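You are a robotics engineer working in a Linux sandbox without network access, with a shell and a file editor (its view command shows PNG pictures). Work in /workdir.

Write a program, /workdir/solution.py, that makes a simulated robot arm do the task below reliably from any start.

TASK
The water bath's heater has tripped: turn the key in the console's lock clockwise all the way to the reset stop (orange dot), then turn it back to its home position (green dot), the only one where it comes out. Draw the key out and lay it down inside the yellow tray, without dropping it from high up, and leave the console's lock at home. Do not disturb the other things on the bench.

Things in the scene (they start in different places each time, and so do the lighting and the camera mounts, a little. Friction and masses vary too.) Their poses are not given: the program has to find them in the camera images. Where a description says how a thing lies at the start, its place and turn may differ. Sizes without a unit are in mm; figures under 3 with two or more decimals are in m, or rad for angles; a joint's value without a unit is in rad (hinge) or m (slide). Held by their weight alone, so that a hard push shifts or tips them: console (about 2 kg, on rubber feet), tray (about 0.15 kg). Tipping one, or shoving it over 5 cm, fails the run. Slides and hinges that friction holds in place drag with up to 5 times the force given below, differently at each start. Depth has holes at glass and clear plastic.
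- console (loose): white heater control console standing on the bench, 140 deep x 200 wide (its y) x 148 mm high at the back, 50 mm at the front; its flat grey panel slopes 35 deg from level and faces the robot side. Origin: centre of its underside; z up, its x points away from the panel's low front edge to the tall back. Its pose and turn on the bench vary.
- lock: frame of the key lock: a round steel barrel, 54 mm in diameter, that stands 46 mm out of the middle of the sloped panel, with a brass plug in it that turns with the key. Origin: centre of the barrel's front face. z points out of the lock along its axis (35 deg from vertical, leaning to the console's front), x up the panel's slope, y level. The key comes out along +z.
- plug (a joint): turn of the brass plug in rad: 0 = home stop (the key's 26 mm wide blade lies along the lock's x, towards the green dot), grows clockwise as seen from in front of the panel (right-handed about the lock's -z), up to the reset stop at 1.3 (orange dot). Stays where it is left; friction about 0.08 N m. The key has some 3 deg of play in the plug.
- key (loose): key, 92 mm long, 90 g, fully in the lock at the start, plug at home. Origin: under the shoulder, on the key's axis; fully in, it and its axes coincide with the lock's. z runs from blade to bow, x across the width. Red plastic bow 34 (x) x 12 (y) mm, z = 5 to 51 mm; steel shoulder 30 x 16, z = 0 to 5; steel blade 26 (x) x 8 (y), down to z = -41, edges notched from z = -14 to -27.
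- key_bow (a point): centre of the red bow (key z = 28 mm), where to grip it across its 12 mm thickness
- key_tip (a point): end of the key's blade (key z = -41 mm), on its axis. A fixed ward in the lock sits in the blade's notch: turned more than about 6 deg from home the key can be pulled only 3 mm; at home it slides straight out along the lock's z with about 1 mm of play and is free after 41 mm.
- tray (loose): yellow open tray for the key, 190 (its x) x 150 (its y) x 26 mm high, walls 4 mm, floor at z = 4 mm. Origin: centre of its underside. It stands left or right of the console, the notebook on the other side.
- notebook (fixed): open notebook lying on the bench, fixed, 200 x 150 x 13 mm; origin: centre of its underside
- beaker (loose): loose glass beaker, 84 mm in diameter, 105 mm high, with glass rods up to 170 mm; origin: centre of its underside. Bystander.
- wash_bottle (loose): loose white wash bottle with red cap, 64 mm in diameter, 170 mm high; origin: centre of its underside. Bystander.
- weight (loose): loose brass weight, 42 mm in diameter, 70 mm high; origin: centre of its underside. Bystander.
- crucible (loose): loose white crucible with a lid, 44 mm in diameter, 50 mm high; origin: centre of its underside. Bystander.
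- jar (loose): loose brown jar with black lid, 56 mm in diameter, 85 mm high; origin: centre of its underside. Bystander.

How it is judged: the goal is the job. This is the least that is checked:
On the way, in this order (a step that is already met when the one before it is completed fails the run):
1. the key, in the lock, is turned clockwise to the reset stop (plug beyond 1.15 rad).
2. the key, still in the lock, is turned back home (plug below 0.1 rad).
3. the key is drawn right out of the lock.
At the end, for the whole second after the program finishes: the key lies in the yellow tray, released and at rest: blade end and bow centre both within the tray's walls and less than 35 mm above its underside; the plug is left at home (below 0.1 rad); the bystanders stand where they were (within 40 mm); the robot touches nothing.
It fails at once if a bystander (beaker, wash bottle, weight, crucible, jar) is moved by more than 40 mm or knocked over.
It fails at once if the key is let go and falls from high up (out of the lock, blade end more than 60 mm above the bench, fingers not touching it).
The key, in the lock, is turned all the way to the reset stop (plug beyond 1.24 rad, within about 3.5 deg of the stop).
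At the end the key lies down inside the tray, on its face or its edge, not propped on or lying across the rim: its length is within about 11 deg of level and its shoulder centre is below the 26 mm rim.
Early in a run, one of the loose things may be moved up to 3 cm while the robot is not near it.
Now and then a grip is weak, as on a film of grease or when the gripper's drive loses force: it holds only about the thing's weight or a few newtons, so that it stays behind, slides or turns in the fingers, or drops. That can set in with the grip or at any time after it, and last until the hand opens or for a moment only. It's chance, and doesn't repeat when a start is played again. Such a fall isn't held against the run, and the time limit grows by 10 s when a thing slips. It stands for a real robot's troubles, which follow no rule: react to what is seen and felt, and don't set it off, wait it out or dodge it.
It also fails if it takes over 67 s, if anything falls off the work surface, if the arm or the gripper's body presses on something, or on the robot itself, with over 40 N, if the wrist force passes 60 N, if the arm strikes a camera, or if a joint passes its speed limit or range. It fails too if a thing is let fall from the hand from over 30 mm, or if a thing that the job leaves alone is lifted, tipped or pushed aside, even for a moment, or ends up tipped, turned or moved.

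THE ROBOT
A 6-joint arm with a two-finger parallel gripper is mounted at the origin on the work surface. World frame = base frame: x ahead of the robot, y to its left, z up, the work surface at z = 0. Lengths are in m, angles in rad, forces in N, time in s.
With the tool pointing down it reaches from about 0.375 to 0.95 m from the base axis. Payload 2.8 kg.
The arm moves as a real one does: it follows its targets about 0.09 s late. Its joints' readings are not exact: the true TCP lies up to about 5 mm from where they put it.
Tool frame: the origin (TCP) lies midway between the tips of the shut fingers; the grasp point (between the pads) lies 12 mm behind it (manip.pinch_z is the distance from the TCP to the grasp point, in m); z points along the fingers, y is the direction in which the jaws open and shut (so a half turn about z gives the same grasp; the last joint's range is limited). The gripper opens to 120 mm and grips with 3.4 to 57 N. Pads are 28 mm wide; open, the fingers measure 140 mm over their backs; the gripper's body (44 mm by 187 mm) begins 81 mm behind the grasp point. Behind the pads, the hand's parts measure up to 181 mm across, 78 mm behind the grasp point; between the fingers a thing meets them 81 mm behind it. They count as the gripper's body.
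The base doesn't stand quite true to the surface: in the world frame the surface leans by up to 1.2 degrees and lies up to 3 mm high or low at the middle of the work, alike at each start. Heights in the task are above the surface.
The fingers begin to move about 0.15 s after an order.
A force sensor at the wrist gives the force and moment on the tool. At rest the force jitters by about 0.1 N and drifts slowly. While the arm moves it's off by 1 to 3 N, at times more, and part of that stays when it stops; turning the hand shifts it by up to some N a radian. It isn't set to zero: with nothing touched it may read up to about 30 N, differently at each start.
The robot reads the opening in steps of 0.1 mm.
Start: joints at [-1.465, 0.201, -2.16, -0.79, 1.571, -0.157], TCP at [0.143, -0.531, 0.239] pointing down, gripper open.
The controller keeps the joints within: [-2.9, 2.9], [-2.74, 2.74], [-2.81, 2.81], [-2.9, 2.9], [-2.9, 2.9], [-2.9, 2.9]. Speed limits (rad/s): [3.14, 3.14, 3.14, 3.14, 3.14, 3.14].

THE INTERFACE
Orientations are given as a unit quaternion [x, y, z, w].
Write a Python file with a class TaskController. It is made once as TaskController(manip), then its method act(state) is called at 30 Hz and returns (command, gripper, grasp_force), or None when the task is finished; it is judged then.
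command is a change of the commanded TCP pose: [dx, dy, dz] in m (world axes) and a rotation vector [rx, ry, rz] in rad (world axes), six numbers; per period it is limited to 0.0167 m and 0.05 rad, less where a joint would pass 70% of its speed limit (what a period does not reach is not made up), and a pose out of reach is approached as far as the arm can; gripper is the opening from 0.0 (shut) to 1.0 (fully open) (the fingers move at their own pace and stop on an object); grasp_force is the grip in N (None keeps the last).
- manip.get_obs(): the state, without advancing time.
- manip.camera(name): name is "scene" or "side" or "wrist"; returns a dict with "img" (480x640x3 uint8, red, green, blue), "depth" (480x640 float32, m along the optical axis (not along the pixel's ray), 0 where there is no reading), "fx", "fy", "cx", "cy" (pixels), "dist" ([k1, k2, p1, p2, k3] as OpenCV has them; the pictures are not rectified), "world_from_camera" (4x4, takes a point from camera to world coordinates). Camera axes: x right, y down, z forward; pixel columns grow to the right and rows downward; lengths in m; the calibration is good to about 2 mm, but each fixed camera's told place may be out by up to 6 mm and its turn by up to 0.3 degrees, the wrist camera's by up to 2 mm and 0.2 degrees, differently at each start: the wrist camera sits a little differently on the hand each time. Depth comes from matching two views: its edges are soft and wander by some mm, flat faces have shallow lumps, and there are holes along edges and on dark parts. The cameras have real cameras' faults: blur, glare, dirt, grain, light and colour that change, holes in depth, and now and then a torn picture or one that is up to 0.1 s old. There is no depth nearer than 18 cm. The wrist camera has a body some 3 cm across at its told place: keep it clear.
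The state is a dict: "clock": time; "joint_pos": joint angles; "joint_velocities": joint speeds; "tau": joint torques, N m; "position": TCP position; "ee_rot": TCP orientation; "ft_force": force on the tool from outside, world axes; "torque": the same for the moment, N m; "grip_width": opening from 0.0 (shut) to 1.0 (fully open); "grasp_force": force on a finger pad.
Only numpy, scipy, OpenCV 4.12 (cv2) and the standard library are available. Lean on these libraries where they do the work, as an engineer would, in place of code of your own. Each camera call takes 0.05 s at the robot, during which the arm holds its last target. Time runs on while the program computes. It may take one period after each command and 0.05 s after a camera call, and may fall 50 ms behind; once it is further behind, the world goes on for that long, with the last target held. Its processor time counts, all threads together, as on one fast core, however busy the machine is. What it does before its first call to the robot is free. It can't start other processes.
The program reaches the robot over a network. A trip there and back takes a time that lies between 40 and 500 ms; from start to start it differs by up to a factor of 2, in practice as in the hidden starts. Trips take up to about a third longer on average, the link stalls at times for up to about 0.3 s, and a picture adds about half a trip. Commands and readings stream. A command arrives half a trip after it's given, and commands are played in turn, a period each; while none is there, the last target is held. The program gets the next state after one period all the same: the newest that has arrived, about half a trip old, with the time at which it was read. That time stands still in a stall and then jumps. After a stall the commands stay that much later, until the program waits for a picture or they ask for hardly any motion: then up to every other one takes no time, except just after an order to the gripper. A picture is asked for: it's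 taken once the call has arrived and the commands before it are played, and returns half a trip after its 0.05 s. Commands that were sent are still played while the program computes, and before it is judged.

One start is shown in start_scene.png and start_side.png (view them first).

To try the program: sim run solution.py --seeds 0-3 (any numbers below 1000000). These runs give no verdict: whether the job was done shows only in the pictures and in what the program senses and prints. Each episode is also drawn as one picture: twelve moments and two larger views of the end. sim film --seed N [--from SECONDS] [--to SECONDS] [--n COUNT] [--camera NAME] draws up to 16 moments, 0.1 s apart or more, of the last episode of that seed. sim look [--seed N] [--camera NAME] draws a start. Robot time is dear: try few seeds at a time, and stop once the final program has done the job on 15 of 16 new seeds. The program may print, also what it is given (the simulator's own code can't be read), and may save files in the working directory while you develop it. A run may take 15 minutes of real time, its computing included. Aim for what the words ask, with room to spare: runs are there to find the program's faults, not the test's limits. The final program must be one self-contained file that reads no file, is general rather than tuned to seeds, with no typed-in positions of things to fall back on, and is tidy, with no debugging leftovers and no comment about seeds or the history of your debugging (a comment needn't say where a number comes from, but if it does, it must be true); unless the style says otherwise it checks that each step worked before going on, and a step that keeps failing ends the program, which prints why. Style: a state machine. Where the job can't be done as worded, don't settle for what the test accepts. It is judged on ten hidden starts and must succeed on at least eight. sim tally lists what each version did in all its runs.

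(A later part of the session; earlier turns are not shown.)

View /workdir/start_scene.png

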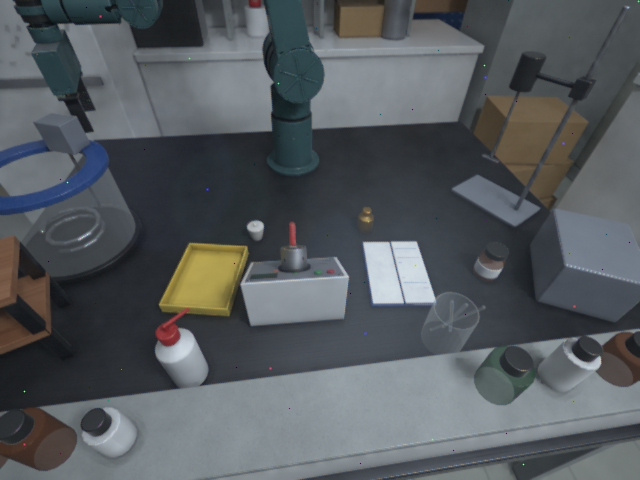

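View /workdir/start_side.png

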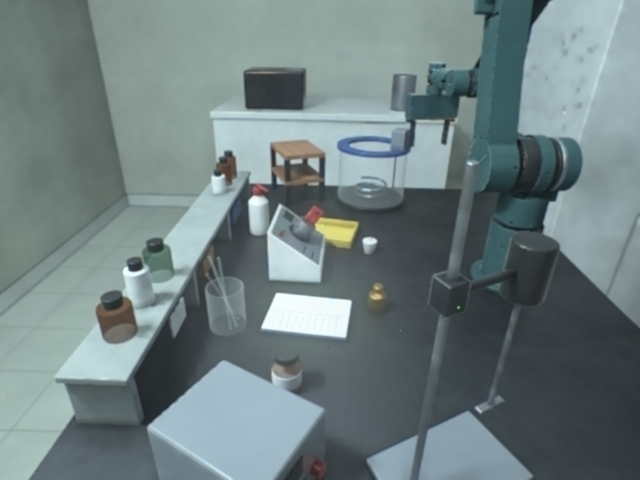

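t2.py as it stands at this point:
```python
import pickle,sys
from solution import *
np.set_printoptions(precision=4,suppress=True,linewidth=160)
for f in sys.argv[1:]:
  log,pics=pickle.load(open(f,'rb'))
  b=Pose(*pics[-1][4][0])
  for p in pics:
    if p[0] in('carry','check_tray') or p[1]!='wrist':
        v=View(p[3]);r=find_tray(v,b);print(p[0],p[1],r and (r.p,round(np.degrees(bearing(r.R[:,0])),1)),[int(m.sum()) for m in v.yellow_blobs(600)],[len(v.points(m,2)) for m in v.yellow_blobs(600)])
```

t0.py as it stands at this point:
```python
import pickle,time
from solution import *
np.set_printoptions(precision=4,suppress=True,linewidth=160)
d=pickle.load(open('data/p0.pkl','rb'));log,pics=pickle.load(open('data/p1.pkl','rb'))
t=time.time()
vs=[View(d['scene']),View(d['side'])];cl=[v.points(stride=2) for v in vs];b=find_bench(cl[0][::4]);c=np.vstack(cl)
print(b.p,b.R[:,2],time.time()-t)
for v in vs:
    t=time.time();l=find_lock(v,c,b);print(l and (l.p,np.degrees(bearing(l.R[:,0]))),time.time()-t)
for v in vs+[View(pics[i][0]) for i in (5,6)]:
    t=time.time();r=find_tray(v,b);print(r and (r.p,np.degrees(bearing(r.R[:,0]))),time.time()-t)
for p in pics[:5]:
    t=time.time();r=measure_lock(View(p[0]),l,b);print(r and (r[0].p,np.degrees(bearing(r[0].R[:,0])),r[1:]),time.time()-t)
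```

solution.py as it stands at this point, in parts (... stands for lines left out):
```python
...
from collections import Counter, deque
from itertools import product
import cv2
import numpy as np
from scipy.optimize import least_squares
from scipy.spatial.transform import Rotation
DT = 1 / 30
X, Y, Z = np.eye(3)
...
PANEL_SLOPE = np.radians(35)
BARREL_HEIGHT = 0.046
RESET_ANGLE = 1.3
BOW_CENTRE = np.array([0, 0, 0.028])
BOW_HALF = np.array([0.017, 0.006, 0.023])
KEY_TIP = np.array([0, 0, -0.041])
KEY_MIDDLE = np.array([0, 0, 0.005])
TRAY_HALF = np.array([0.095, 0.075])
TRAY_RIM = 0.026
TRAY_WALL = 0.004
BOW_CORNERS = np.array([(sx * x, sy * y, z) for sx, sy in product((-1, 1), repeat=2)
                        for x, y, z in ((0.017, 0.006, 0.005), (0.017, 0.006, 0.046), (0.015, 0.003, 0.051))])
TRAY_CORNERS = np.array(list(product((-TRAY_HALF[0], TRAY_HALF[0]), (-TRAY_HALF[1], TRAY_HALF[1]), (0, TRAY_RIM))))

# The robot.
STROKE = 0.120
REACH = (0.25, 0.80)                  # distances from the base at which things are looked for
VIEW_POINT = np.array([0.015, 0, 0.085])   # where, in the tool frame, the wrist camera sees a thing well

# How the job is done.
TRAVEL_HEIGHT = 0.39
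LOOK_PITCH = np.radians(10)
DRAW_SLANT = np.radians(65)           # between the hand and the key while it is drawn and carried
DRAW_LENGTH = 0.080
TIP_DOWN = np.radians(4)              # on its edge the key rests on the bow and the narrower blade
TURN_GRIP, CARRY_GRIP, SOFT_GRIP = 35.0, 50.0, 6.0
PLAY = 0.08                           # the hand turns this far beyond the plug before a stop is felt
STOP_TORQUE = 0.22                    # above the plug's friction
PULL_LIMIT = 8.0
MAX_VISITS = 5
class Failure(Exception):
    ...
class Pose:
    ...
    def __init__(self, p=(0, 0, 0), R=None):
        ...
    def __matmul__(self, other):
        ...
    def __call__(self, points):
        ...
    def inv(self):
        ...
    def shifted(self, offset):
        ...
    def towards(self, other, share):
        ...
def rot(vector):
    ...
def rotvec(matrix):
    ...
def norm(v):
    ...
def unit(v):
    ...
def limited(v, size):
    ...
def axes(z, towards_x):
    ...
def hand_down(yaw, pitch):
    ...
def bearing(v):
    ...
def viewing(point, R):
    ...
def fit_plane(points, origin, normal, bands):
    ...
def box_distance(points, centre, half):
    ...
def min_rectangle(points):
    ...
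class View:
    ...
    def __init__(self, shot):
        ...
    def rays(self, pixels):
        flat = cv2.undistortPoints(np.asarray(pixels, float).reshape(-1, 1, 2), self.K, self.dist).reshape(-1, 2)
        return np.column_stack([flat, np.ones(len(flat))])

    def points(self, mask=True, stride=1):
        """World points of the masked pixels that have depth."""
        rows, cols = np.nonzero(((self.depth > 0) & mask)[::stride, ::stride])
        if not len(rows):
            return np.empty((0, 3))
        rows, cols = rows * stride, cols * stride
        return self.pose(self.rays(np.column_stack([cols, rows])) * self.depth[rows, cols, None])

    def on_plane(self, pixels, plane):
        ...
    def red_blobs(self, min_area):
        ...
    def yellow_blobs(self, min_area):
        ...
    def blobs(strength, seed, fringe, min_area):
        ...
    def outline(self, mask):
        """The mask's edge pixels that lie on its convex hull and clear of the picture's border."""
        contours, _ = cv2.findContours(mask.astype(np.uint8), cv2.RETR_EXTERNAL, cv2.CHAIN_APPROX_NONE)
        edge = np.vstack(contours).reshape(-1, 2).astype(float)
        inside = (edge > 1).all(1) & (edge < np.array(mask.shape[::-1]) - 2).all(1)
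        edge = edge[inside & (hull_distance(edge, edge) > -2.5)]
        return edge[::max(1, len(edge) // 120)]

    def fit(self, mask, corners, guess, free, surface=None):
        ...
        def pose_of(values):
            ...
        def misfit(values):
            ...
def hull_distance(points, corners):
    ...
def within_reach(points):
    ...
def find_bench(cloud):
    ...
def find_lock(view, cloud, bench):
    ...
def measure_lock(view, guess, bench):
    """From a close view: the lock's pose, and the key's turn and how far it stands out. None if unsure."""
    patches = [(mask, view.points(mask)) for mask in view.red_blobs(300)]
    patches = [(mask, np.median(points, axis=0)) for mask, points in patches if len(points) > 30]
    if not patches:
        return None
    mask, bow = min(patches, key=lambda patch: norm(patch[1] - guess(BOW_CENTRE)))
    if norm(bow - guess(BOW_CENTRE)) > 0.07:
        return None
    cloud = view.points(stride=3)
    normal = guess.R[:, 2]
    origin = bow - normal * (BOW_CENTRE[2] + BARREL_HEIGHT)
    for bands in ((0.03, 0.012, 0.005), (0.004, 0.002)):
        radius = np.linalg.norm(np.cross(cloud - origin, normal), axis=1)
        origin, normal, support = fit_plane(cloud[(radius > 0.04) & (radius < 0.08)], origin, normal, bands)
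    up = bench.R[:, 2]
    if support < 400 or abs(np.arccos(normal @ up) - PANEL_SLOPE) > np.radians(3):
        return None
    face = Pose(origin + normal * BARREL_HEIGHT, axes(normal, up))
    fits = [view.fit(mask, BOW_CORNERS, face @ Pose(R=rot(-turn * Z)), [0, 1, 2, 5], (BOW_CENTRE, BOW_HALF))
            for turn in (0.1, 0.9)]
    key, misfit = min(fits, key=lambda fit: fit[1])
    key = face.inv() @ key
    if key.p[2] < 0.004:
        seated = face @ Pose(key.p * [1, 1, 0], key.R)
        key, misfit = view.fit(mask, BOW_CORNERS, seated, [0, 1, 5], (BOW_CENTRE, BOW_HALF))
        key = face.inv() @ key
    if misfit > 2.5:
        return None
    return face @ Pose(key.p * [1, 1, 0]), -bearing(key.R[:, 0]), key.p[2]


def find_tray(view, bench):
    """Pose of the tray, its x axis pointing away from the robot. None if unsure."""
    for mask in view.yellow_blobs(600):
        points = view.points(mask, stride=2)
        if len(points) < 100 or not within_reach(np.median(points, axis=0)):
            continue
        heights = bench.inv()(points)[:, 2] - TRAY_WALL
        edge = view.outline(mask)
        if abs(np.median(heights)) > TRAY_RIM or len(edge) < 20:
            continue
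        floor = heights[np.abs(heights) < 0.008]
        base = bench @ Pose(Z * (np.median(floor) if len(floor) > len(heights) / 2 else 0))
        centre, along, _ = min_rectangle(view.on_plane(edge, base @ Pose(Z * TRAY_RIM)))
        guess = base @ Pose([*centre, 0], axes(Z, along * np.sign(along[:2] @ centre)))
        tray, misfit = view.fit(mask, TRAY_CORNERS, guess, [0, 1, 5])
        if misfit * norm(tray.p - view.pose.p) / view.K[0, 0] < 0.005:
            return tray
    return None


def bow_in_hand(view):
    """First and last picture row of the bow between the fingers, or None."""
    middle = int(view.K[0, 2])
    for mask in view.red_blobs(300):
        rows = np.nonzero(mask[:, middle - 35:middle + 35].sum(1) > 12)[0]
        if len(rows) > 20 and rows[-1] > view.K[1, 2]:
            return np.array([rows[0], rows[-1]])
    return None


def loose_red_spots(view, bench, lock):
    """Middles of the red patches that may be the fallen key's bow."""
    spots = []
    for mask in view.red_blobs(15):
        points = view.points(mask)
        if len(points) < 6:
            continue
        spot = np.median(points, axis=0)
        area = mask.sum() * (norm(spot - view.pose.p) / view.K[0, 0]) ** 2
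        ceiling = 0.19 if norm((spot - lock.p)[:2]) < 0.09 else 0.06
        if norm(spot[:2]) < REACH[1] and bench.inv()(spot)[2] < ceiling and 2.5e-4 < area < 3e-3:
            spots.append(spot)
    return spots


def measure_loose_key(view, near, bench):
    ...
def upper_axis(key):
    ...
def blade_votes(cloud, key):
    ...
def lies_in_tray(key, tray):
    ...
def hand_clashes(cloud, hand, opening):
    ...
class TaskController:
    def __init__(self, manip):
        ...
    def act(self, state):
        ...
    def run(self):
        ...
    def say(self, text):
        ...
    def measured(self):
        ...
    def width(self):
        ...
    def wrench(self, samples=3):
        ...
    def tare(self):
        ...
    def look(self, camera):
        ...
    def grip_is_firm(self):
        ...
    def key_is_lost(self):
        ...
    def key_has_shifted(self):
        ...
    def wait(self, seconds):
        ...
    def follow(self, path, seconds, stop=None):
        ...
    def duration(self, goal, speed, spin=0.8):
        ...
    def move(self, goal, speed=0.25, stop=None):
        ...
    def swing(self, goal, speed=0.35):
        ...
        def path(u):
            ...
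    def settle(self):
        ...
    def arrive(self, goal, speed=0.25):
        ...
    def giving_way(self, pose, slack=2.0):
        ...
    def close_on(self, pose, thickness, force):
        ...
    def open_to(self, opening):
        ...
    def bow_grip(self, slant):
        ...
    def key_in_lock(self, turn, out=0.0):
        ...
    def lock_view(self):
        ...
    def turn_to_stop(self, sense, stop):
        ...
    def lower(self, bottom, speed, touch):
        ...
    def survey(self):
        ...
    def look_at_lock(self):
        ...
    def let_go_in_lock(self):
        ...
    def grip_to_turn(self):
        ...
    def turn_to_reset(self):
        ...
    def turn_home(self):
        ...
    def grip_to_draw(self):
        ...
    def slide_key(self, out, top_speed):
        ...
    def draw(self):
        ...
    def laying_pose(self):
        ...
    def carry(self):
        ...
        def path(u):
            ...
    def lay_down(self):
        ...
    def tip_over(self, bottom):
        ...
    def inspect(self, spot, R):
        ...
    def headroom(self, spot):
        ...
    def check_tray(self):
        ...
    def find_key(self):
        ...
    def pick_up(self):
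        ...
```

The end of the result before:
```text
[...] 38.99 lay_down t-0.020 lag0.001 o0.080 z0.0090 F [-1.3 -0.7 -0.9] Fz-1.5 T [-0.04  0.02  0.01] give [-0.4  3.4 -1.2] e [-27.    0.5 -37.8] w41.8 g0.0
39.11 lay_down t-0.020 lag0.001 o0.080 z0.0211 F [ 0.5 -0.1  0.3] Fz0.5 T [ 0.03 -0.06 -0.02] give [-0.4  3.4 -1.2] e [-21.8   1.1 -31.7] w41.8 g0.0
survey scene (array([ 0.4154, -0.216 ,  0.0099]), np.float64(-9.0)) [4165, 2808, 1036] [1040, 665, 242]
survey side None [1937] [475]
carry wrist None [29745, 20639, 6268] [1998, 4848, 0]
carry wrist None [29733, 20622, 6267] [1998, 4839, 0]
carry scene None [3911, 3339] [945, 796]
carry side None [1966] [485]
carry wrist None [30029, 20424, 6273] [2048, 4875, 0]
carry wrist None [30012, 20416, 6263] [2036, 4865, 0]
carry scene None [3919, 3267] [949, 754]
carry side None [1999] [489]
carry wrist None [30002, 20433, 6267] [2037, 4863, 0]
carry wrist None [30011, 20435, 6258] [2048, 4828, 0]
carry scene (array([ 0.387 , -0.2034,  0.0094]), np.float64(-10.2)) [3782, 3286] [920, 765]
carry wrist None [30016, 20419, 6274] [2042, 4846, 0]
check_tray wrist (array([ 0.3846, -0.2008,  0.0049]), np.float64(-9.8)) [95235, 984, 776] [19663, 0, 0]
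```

```bash
cd /workdir; cat > t3.py <<'E'
import pickle,sys
from solution import *
np.set_printoptions(precision=4,suppress=True,linewidth=160)
o=[]
for f in sys.argv[1:]:
  log,pics=pickle.load(open(f,'rb'))
  b=Pose(*pics[-1][4][0])
  p=[p for p in pics if p[0]=='look_at_lock'][-1]
  v=View(p[3]);L,turn,out=measure_lock(v,Pose(*p[4][1]),b)
  def pr(P):
      c=v.pose.inv()(L(P));return c[:,:2]/c[:,2:]*v.K[0,0]+v.K[:2,2]
  c=pr([[0,0,.01]])[0].astype(int);S=4
  x=cv2.resize(p[3]['img'][c[1]-80:c[1]+80,c[0]-80:c[0]+80,::-1],None,fx=S,fy=S,interpolation=cv2.INTER_CUBIC)
  T=lambda q:((q-c+80+.5)*S-.5).round().astype(np.int32)
  cv2.polylines(x,[cv2.convexHull(T(pr(BOW_CORNERS)))],True,(0,255,0))
  a=np.linspace(0,6.28,60)
  for r,z in((.027,0),): cv2.polylines(x,[T(pr(np.c_[r*np.cos(a),r*np.sin(a),a*0+z]))],True,(255,255,0))
  o.append(x)
  P=L.inv()(v.points());r=np.hypot(P[:,0],P[:,1])
  m=(r<.024)&(abs(P[:,1])>.011)&(abs(P[:,2])<.006);print('face z',np.median(P[m,2]))
  m=(abs(P[:,1])<.003)&(P[:,2]>.015)&(P[:,2]<.04)&(abs(P[:,0]-.017)<.01);print('bow x',np.median(P[m,0]))
  m=(abs(P[:,1])<.002)&(abs(P[:,0])<.008)&(P[:,2]>.04);print('bow top',np.median(P[m,2]))
  m=(abs(P[:,2]+.046)<.003)&(abs(P[:,1])<.08)&(abs(P[:,0])<.12);print('panel x',np.percentile(P[m,0],[.2,99.8]))
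  for l in log:
      if l['cur']=='turn_home': print('actual offset at reset',L.inv()(l['position'])*1e3);break
  for l in log:
      if l['cur']=='turn_to_reset': print('actual offset at start',L.inv()(l['position'])*1e3);break
cv2.imwrite('m.png',np.hstack(o))
E
python3 t3.py data/run_2147708.pkl data/run_2148285.pkl data/run_2148284.pkl
```

View /workdir/m.png

```text
face z -0.001563320818838379
bow x 0.0180972882919041
bow top 0.04920744222750556
panel x [-0.0816  0.0794]
actual offset at reset [ 3.4029  2.5987 15.6154]
actual offset at start [-0.4949 -0.5959 15.6687]
face z -0.001184819139511753
bow x 0.017658672162024436
bow top 0.050098494466287835
panel x [-0.0826  0.0777]
actual offset at reset [ 3.0977  2.0872 16.4196]
actual offset at start [-0.6065 -0.1639 16.4482]
face z -0.001134926662177016
bow x 0.017711534276380725
bow top 0.05029159085904883
panel x [-0.0823  0.0862]
actual offset at reset [ 2.7158  0.2291 16.6056]
actual offset at start [ 1.3202  0.1527 16.673 ]
```

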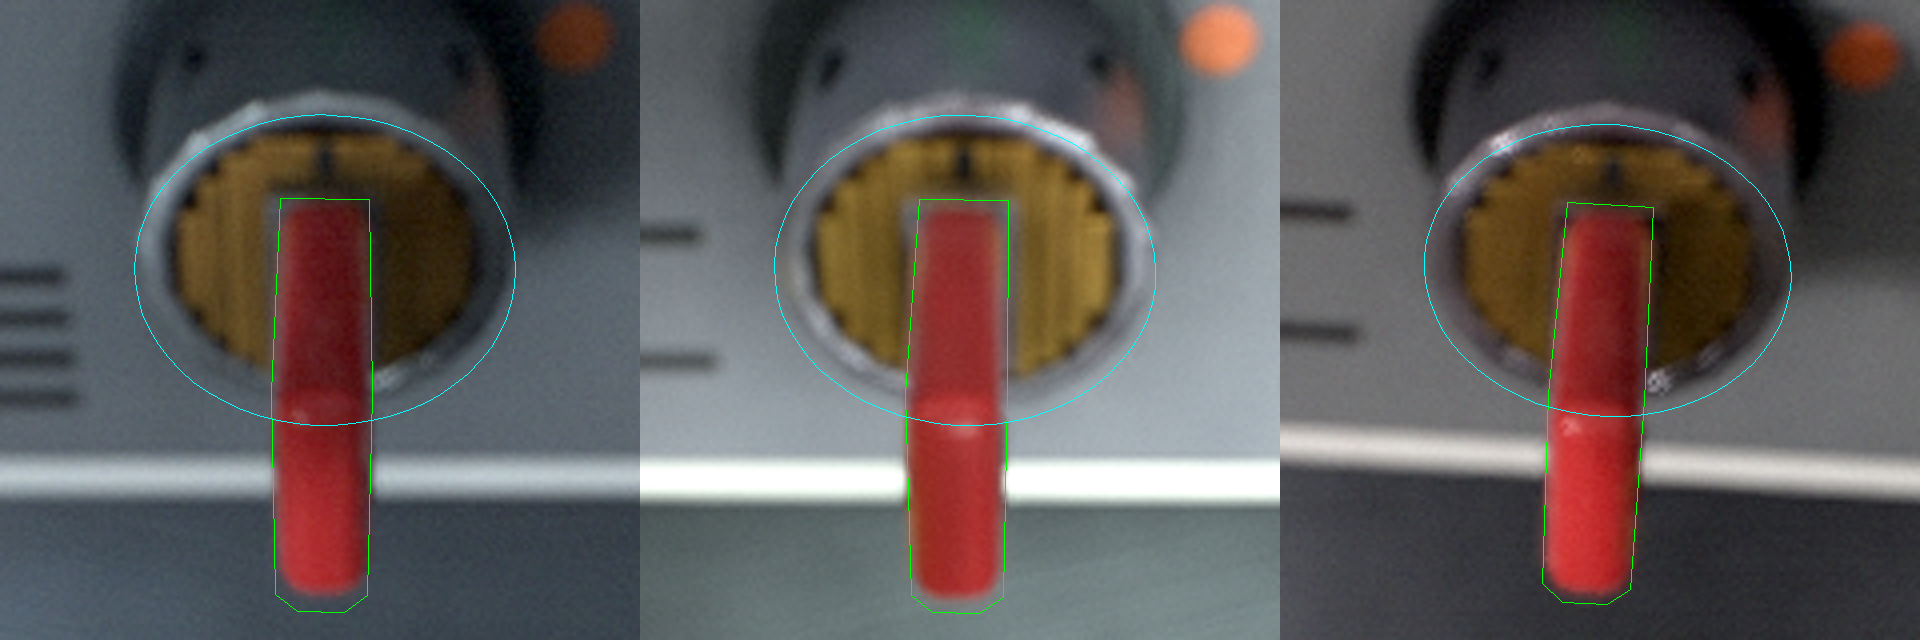

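```bash
cd /workdir; python3 - <<'E'
s=open('solution.py').read()
def rep(a,b):
    global s
    assert s.count(a)==1,a
    s=s.replace(a,b)
def between(a,b,new):
    global s
    i=s.index(a);j=s.index(b,i)
    s=s[:i]+new+s[j:]
between("    face = Pose(origin + normal * BARREL_HEIGHT","def bow_in_hand",'''    face = Pose(origin + normal * BARREL_HEIGHT, axes(normal, up))
    local = face.inv()(cloud)
    on_face = (np.hypot(local[:, 0], local[:, 1]) < 0.025) & (np.abs(local[:, 2]) < 0.004)
    if on_face.sum() > 30:
        face = face @ Pose(Z * np.median(local[on_face, 2]))
    fits = [view.fit(mask, BOW_CORNERS, face @ Pose(R=rot(-turn * Z)), [0, 1, 2, 5], (BOW_CENTRE, BOW_HALF))
            for turn in (0.1, 0.9)]
    key, misfit = min(fits, key=lambda fit: fit[1])
    if misfit > 2.5:
        return None
    key = face.inv() @ key
    out = key.p[2] if key.p[2] > 0.004 else 0.0
    return centre_on_plug(view, face @ Pose(key.p * [1, 1, 0])), -bearing(key.R[:, 0]), out


def centre_on_plug(view, lock):
    """Shift the lock's pose on to the middle of the brass plug, if that shows well: the key leans in its play."""
    r, g, b = cv2.split(view.rgb)
    rows, cols = np.nonzero((g - b > 0.2 * g + 3) & (r > g) & (r < 1.9 * g))
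    if len(rows) < 300:
        return lock
    near = np.linalg.norm(view.on_plane(np.column_stack([cols, rows]), lock), axis=1) < 0.028
    if near.sum() < 300:
        return lock
    mask = np.zeros(r.shape, bool)
    mask[rows[near], cols[near]] = True
    edge = view.on_plane(view.outline(mask), lock)[:, :2] * 1000
    circle = least_squares(lambda c: np.linalg.norm(edge - c[:2], axis=1) - c[2], [0, 0, 22], loss="cauchy", f_scale=0.5)
    sound = len(edge) > 40 and norm(circle.x[:2]) < 5 and np.median(np.abs(circle.fun)) < 0.7
    return lock @ Pose([*circle.x[:2] / 1000, 0]) if sound else lock


def find_tray(view, bench):
    """Pose of the tray, its x axis pointing away from the robot. None if unsure."""
    parts = []
    for mask in view.yellow_blobs(400):
        points = view.points(mask, stride=2)
        if len(points) > 50:
            middle = np.median(points, axis=0)
            if within_reach(middle) and abs(bench.inv()(middle)[2]) < TRAY_RIM:
                parts.append((mask, points, middle))
    # The hand and the key may cut the tray's patch into several.
    parts = [part for part in parts if norm(part[2] - parts[0][2]) < 0.13 and part[0].sum() > parts[0][0].sum() / 6]
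    if not parts:
        return None
    mask = np.any([part[0] for part in parts], axis=0)
    heights = bench.inv()(np.vstack([part[1] for part in parts]))[:, 2] - TRAY_WALL
    floor = heights[np.abs(heights) < 0.009]
    base = bench @ Pose(Z * (np.median(floor) if len(floor) > len(heights) / 2 else 0))
    edge = view.outline(mask)
    if len(edge) < 20:
        return None
    centre, along, _ = min_rectangle(view.on_plane(edge, base @ Pose(Z * TRAY_RIM)))
    guesses = [base @ Pose([*centre, 0], axes(Z, x if x[:2] @ centre > 0 else -x)) for x in (along, np.cross(Z, along))]
    tray, misfit = min((view.fit(mask, TRAY_CORNERS, guess, [0, 1, 5]) for guess in guesses), key=lambda fit: fit[1])
    return tray if misfit * norm(tray.p - view.pose.p) / view.K[0, 0] < 0.008 else None


''')
rep("        contours, _ = cv2.findContours(mask.astype(np.uint8), cv2.RETR_EXTERNAL, cv2.CHAIN_APPROX_NONE)\n","        contours, _ = cv2.findContours(mask.astype(np.uint8), cv2.RETR_EXTERNAL, cv2.CHAIN_APPROX_NONE)\n        if not contours:\n            return np.empty((0, 2))\n")
rep('''        flat = cv2.undistortPoints(''','''        if not len(pixels):
            return np.empty((0, 3))
        flat = cv2.undistortPoints(''')
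rep('''        if not len(rows):
            return np.empty((0, 3))
''','')
rep("for x, y, z in ((0.017, 0.006, 0.005), (0.017, 0.006, 0.046), (0.015, 0.003, 0.051))])","for x, y, z in ((0.0165, 0.0055, 0.005), (0.0165, 0.0055, 0.046), (0.014, 0.003, 0.051))])")
rep("np.radians(65) ","np.radians(78) ")
open('solution.py','w').write(s)
E
F="data/run_2147708.pkl data/run_2148285.pkl data/run_2148284.pkl"; python3 t3.py $F; python3 t2.py $F; python3 t0.py | tail -5
```

View /workdir/m.png

```text
face z -8.658578110581905e-05
bow x 0.015505829197748122
bow top 0.05071280346443541
panel x [-0.0851  0.0768]
actual offset at reset [ 0.8025  2.4834 17.0743]
actual offset at start [-3.0953 -0.7113 17.1276]
face z -0.00011344683052885718
bow x 0.015553049525936335
bow top 0.05113013732662801
panel x [-0.0854  0.0756]
actual offset at reset [ 1.0183  2.2618 17.469 ]
actual offset at start [-2.6859  0.0106 17.4977]
face z -9.577949812539233e-05
bow x 0.015437450977527467
bow top 0.05135484463069173
panel x [-0.0852  0.0839]
actual offset at reset [ 0.4615  0.1735 17.6415]
actual offset at start [-0.9342  0.0971 17.7089]
survey scene (array([ 0.3999,  0.3712, -0.0038]), np.float64(0.2)) [2860] [709]
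survey side (array([ 0.4055,  0.3664, -0.0035]), np.float64(0.4)) [5655] [1241]
carry wrist (array([ 0.4265,  0.3554, -0.0023]), np.float64(0.6)) [73339] [13921]
carry wrist (array([ 0.4265,  0.3554, -0.0023]), np.float64(0.6)) [73340] [13923]
check_tray wrist (array([ 0.4266,  0.356 , -0.0023]), np.float64(0.3)) [90573] [19560]
survey scene (array([0.447 , 0.271 , 0.0041]), np.float64(-0.6)) [3514] [877]
survey side (array([ 0.4534,  0.2697, -0.0017]), np.float64(-0.5)) [4747] [1177]
carry wrist (array([ 0.4702,  0.2585, -0.004 ]), np.float64(-1.6)) [68942, 6696, 614] [12175, 1586, 0]
carry wrist (array([ 0.4701,  0.2585, -0.004 ]), np.float64(-1.5)) [69143, 6713, 616] [12215, 1596, 0]
check_tray wrist (array([ 0.4707,  0.2599, -0.0039]), np.float64(-1.6)) [97642, 7812, 1178] [19836, 1829, 0]
survey scene (array([ 0.4154, -0.216 ,  0.0099]), np.float64(-9.0)) [4165, 2808, 1036] [1040, 665, 242]
survey side (array([ 0.4152, -0.2078,  0.0064]), np.float64(-13.6)) [1937] [475]
carry wrist (array([ 0.3859, -0.2018,  0.0042]), np.float64(-9.9)) [29745, 20639, 6268] [1998, 4848, 0]
carry wrist (array([ 0.3858, -0.2018,  0.0042]), np.float64(-9.9)) [29733, 20622, 6267] [1998, 4839, 0]
carry scene (array([ 0.3885, -0.2024,  0.0098]), np.float64(-9.2)) [3911, 3339] [945, 796]
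carry side (array([ 0.3902, -0.1956,  0.0058]), np.float64(-14.7)) [1966] [485]
carry wrist (array([ 0.3858, -0.2017,  0.0042]), np.float64(-9.8)) [30029, 20424, 6273] [2048, 4875, 0]
carry wrist (array([ 0.3859, -0.2017,  0.0042]), np.float64(-9.9)) [30012, 20416, 6263] [2036, 4865, 0]
carry scene (array([ 0.3888, -0.1995,  0.0096]), np.float64(-6.8)) [3919, 3267] [949, 754]
carry side (array([ 0.3889, -0.1949,  0.0063]), np.float64(-16.3)) [1999] [489]
carry wrist (array([ 0.3859, -0.2017,  0.0042]), np.float64(-9.8)) [30002, 20433, 6267] [2037, 4863, 0]
carry wrist (array([ 0.3859, -0.2017,  0.0042]), np.float64(-9.8)) [30011, 20435, 6258] [2048, 4828, 0]
carry scene (array([ 0.387 , -0.2034,  0.0095]), np.float64(-10.2)) [3782, 3286] [920, 765]
carry wrist (array([ 0.3859, -0.2017,  0.0042]), np.float64(-9.9)) [30016, 20419, 6274] [2042, 4846, 0]
check_tray wrist (array([ 0.3846, -0.2008,  0.0049]), np.float64(-9.8)) [95235, 984, 776] [19663, 0, 0]
(array([0.5516, 0.0492, 0.1365]), np.float64(14.993697944842722), (0.005541695631533538, 0.0)) 0.05907702445983887
(array([0.5518, 0.049 , 0.1373]), np.float64(15.055284054897982), (-0.012866070403604539, 0.0)) 0.06343626976013184
(array([0.5519, 0.049 , 0.1376]), np.float64(14.971999593085293), (-0.02407542289980939, 0.0)) 0.06117439270019531
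(array([0.5547, 0.0487, 0.1394]), np.float64(15.092886717139306), (0.03731891706540212, 0.0)) 0.06232762336730957
(array([0.5551, 0.048 , 0.1378]), np.float64(14.081333344787144), (-0.054222135730129, 0.0)) 0.07128381729125977
```

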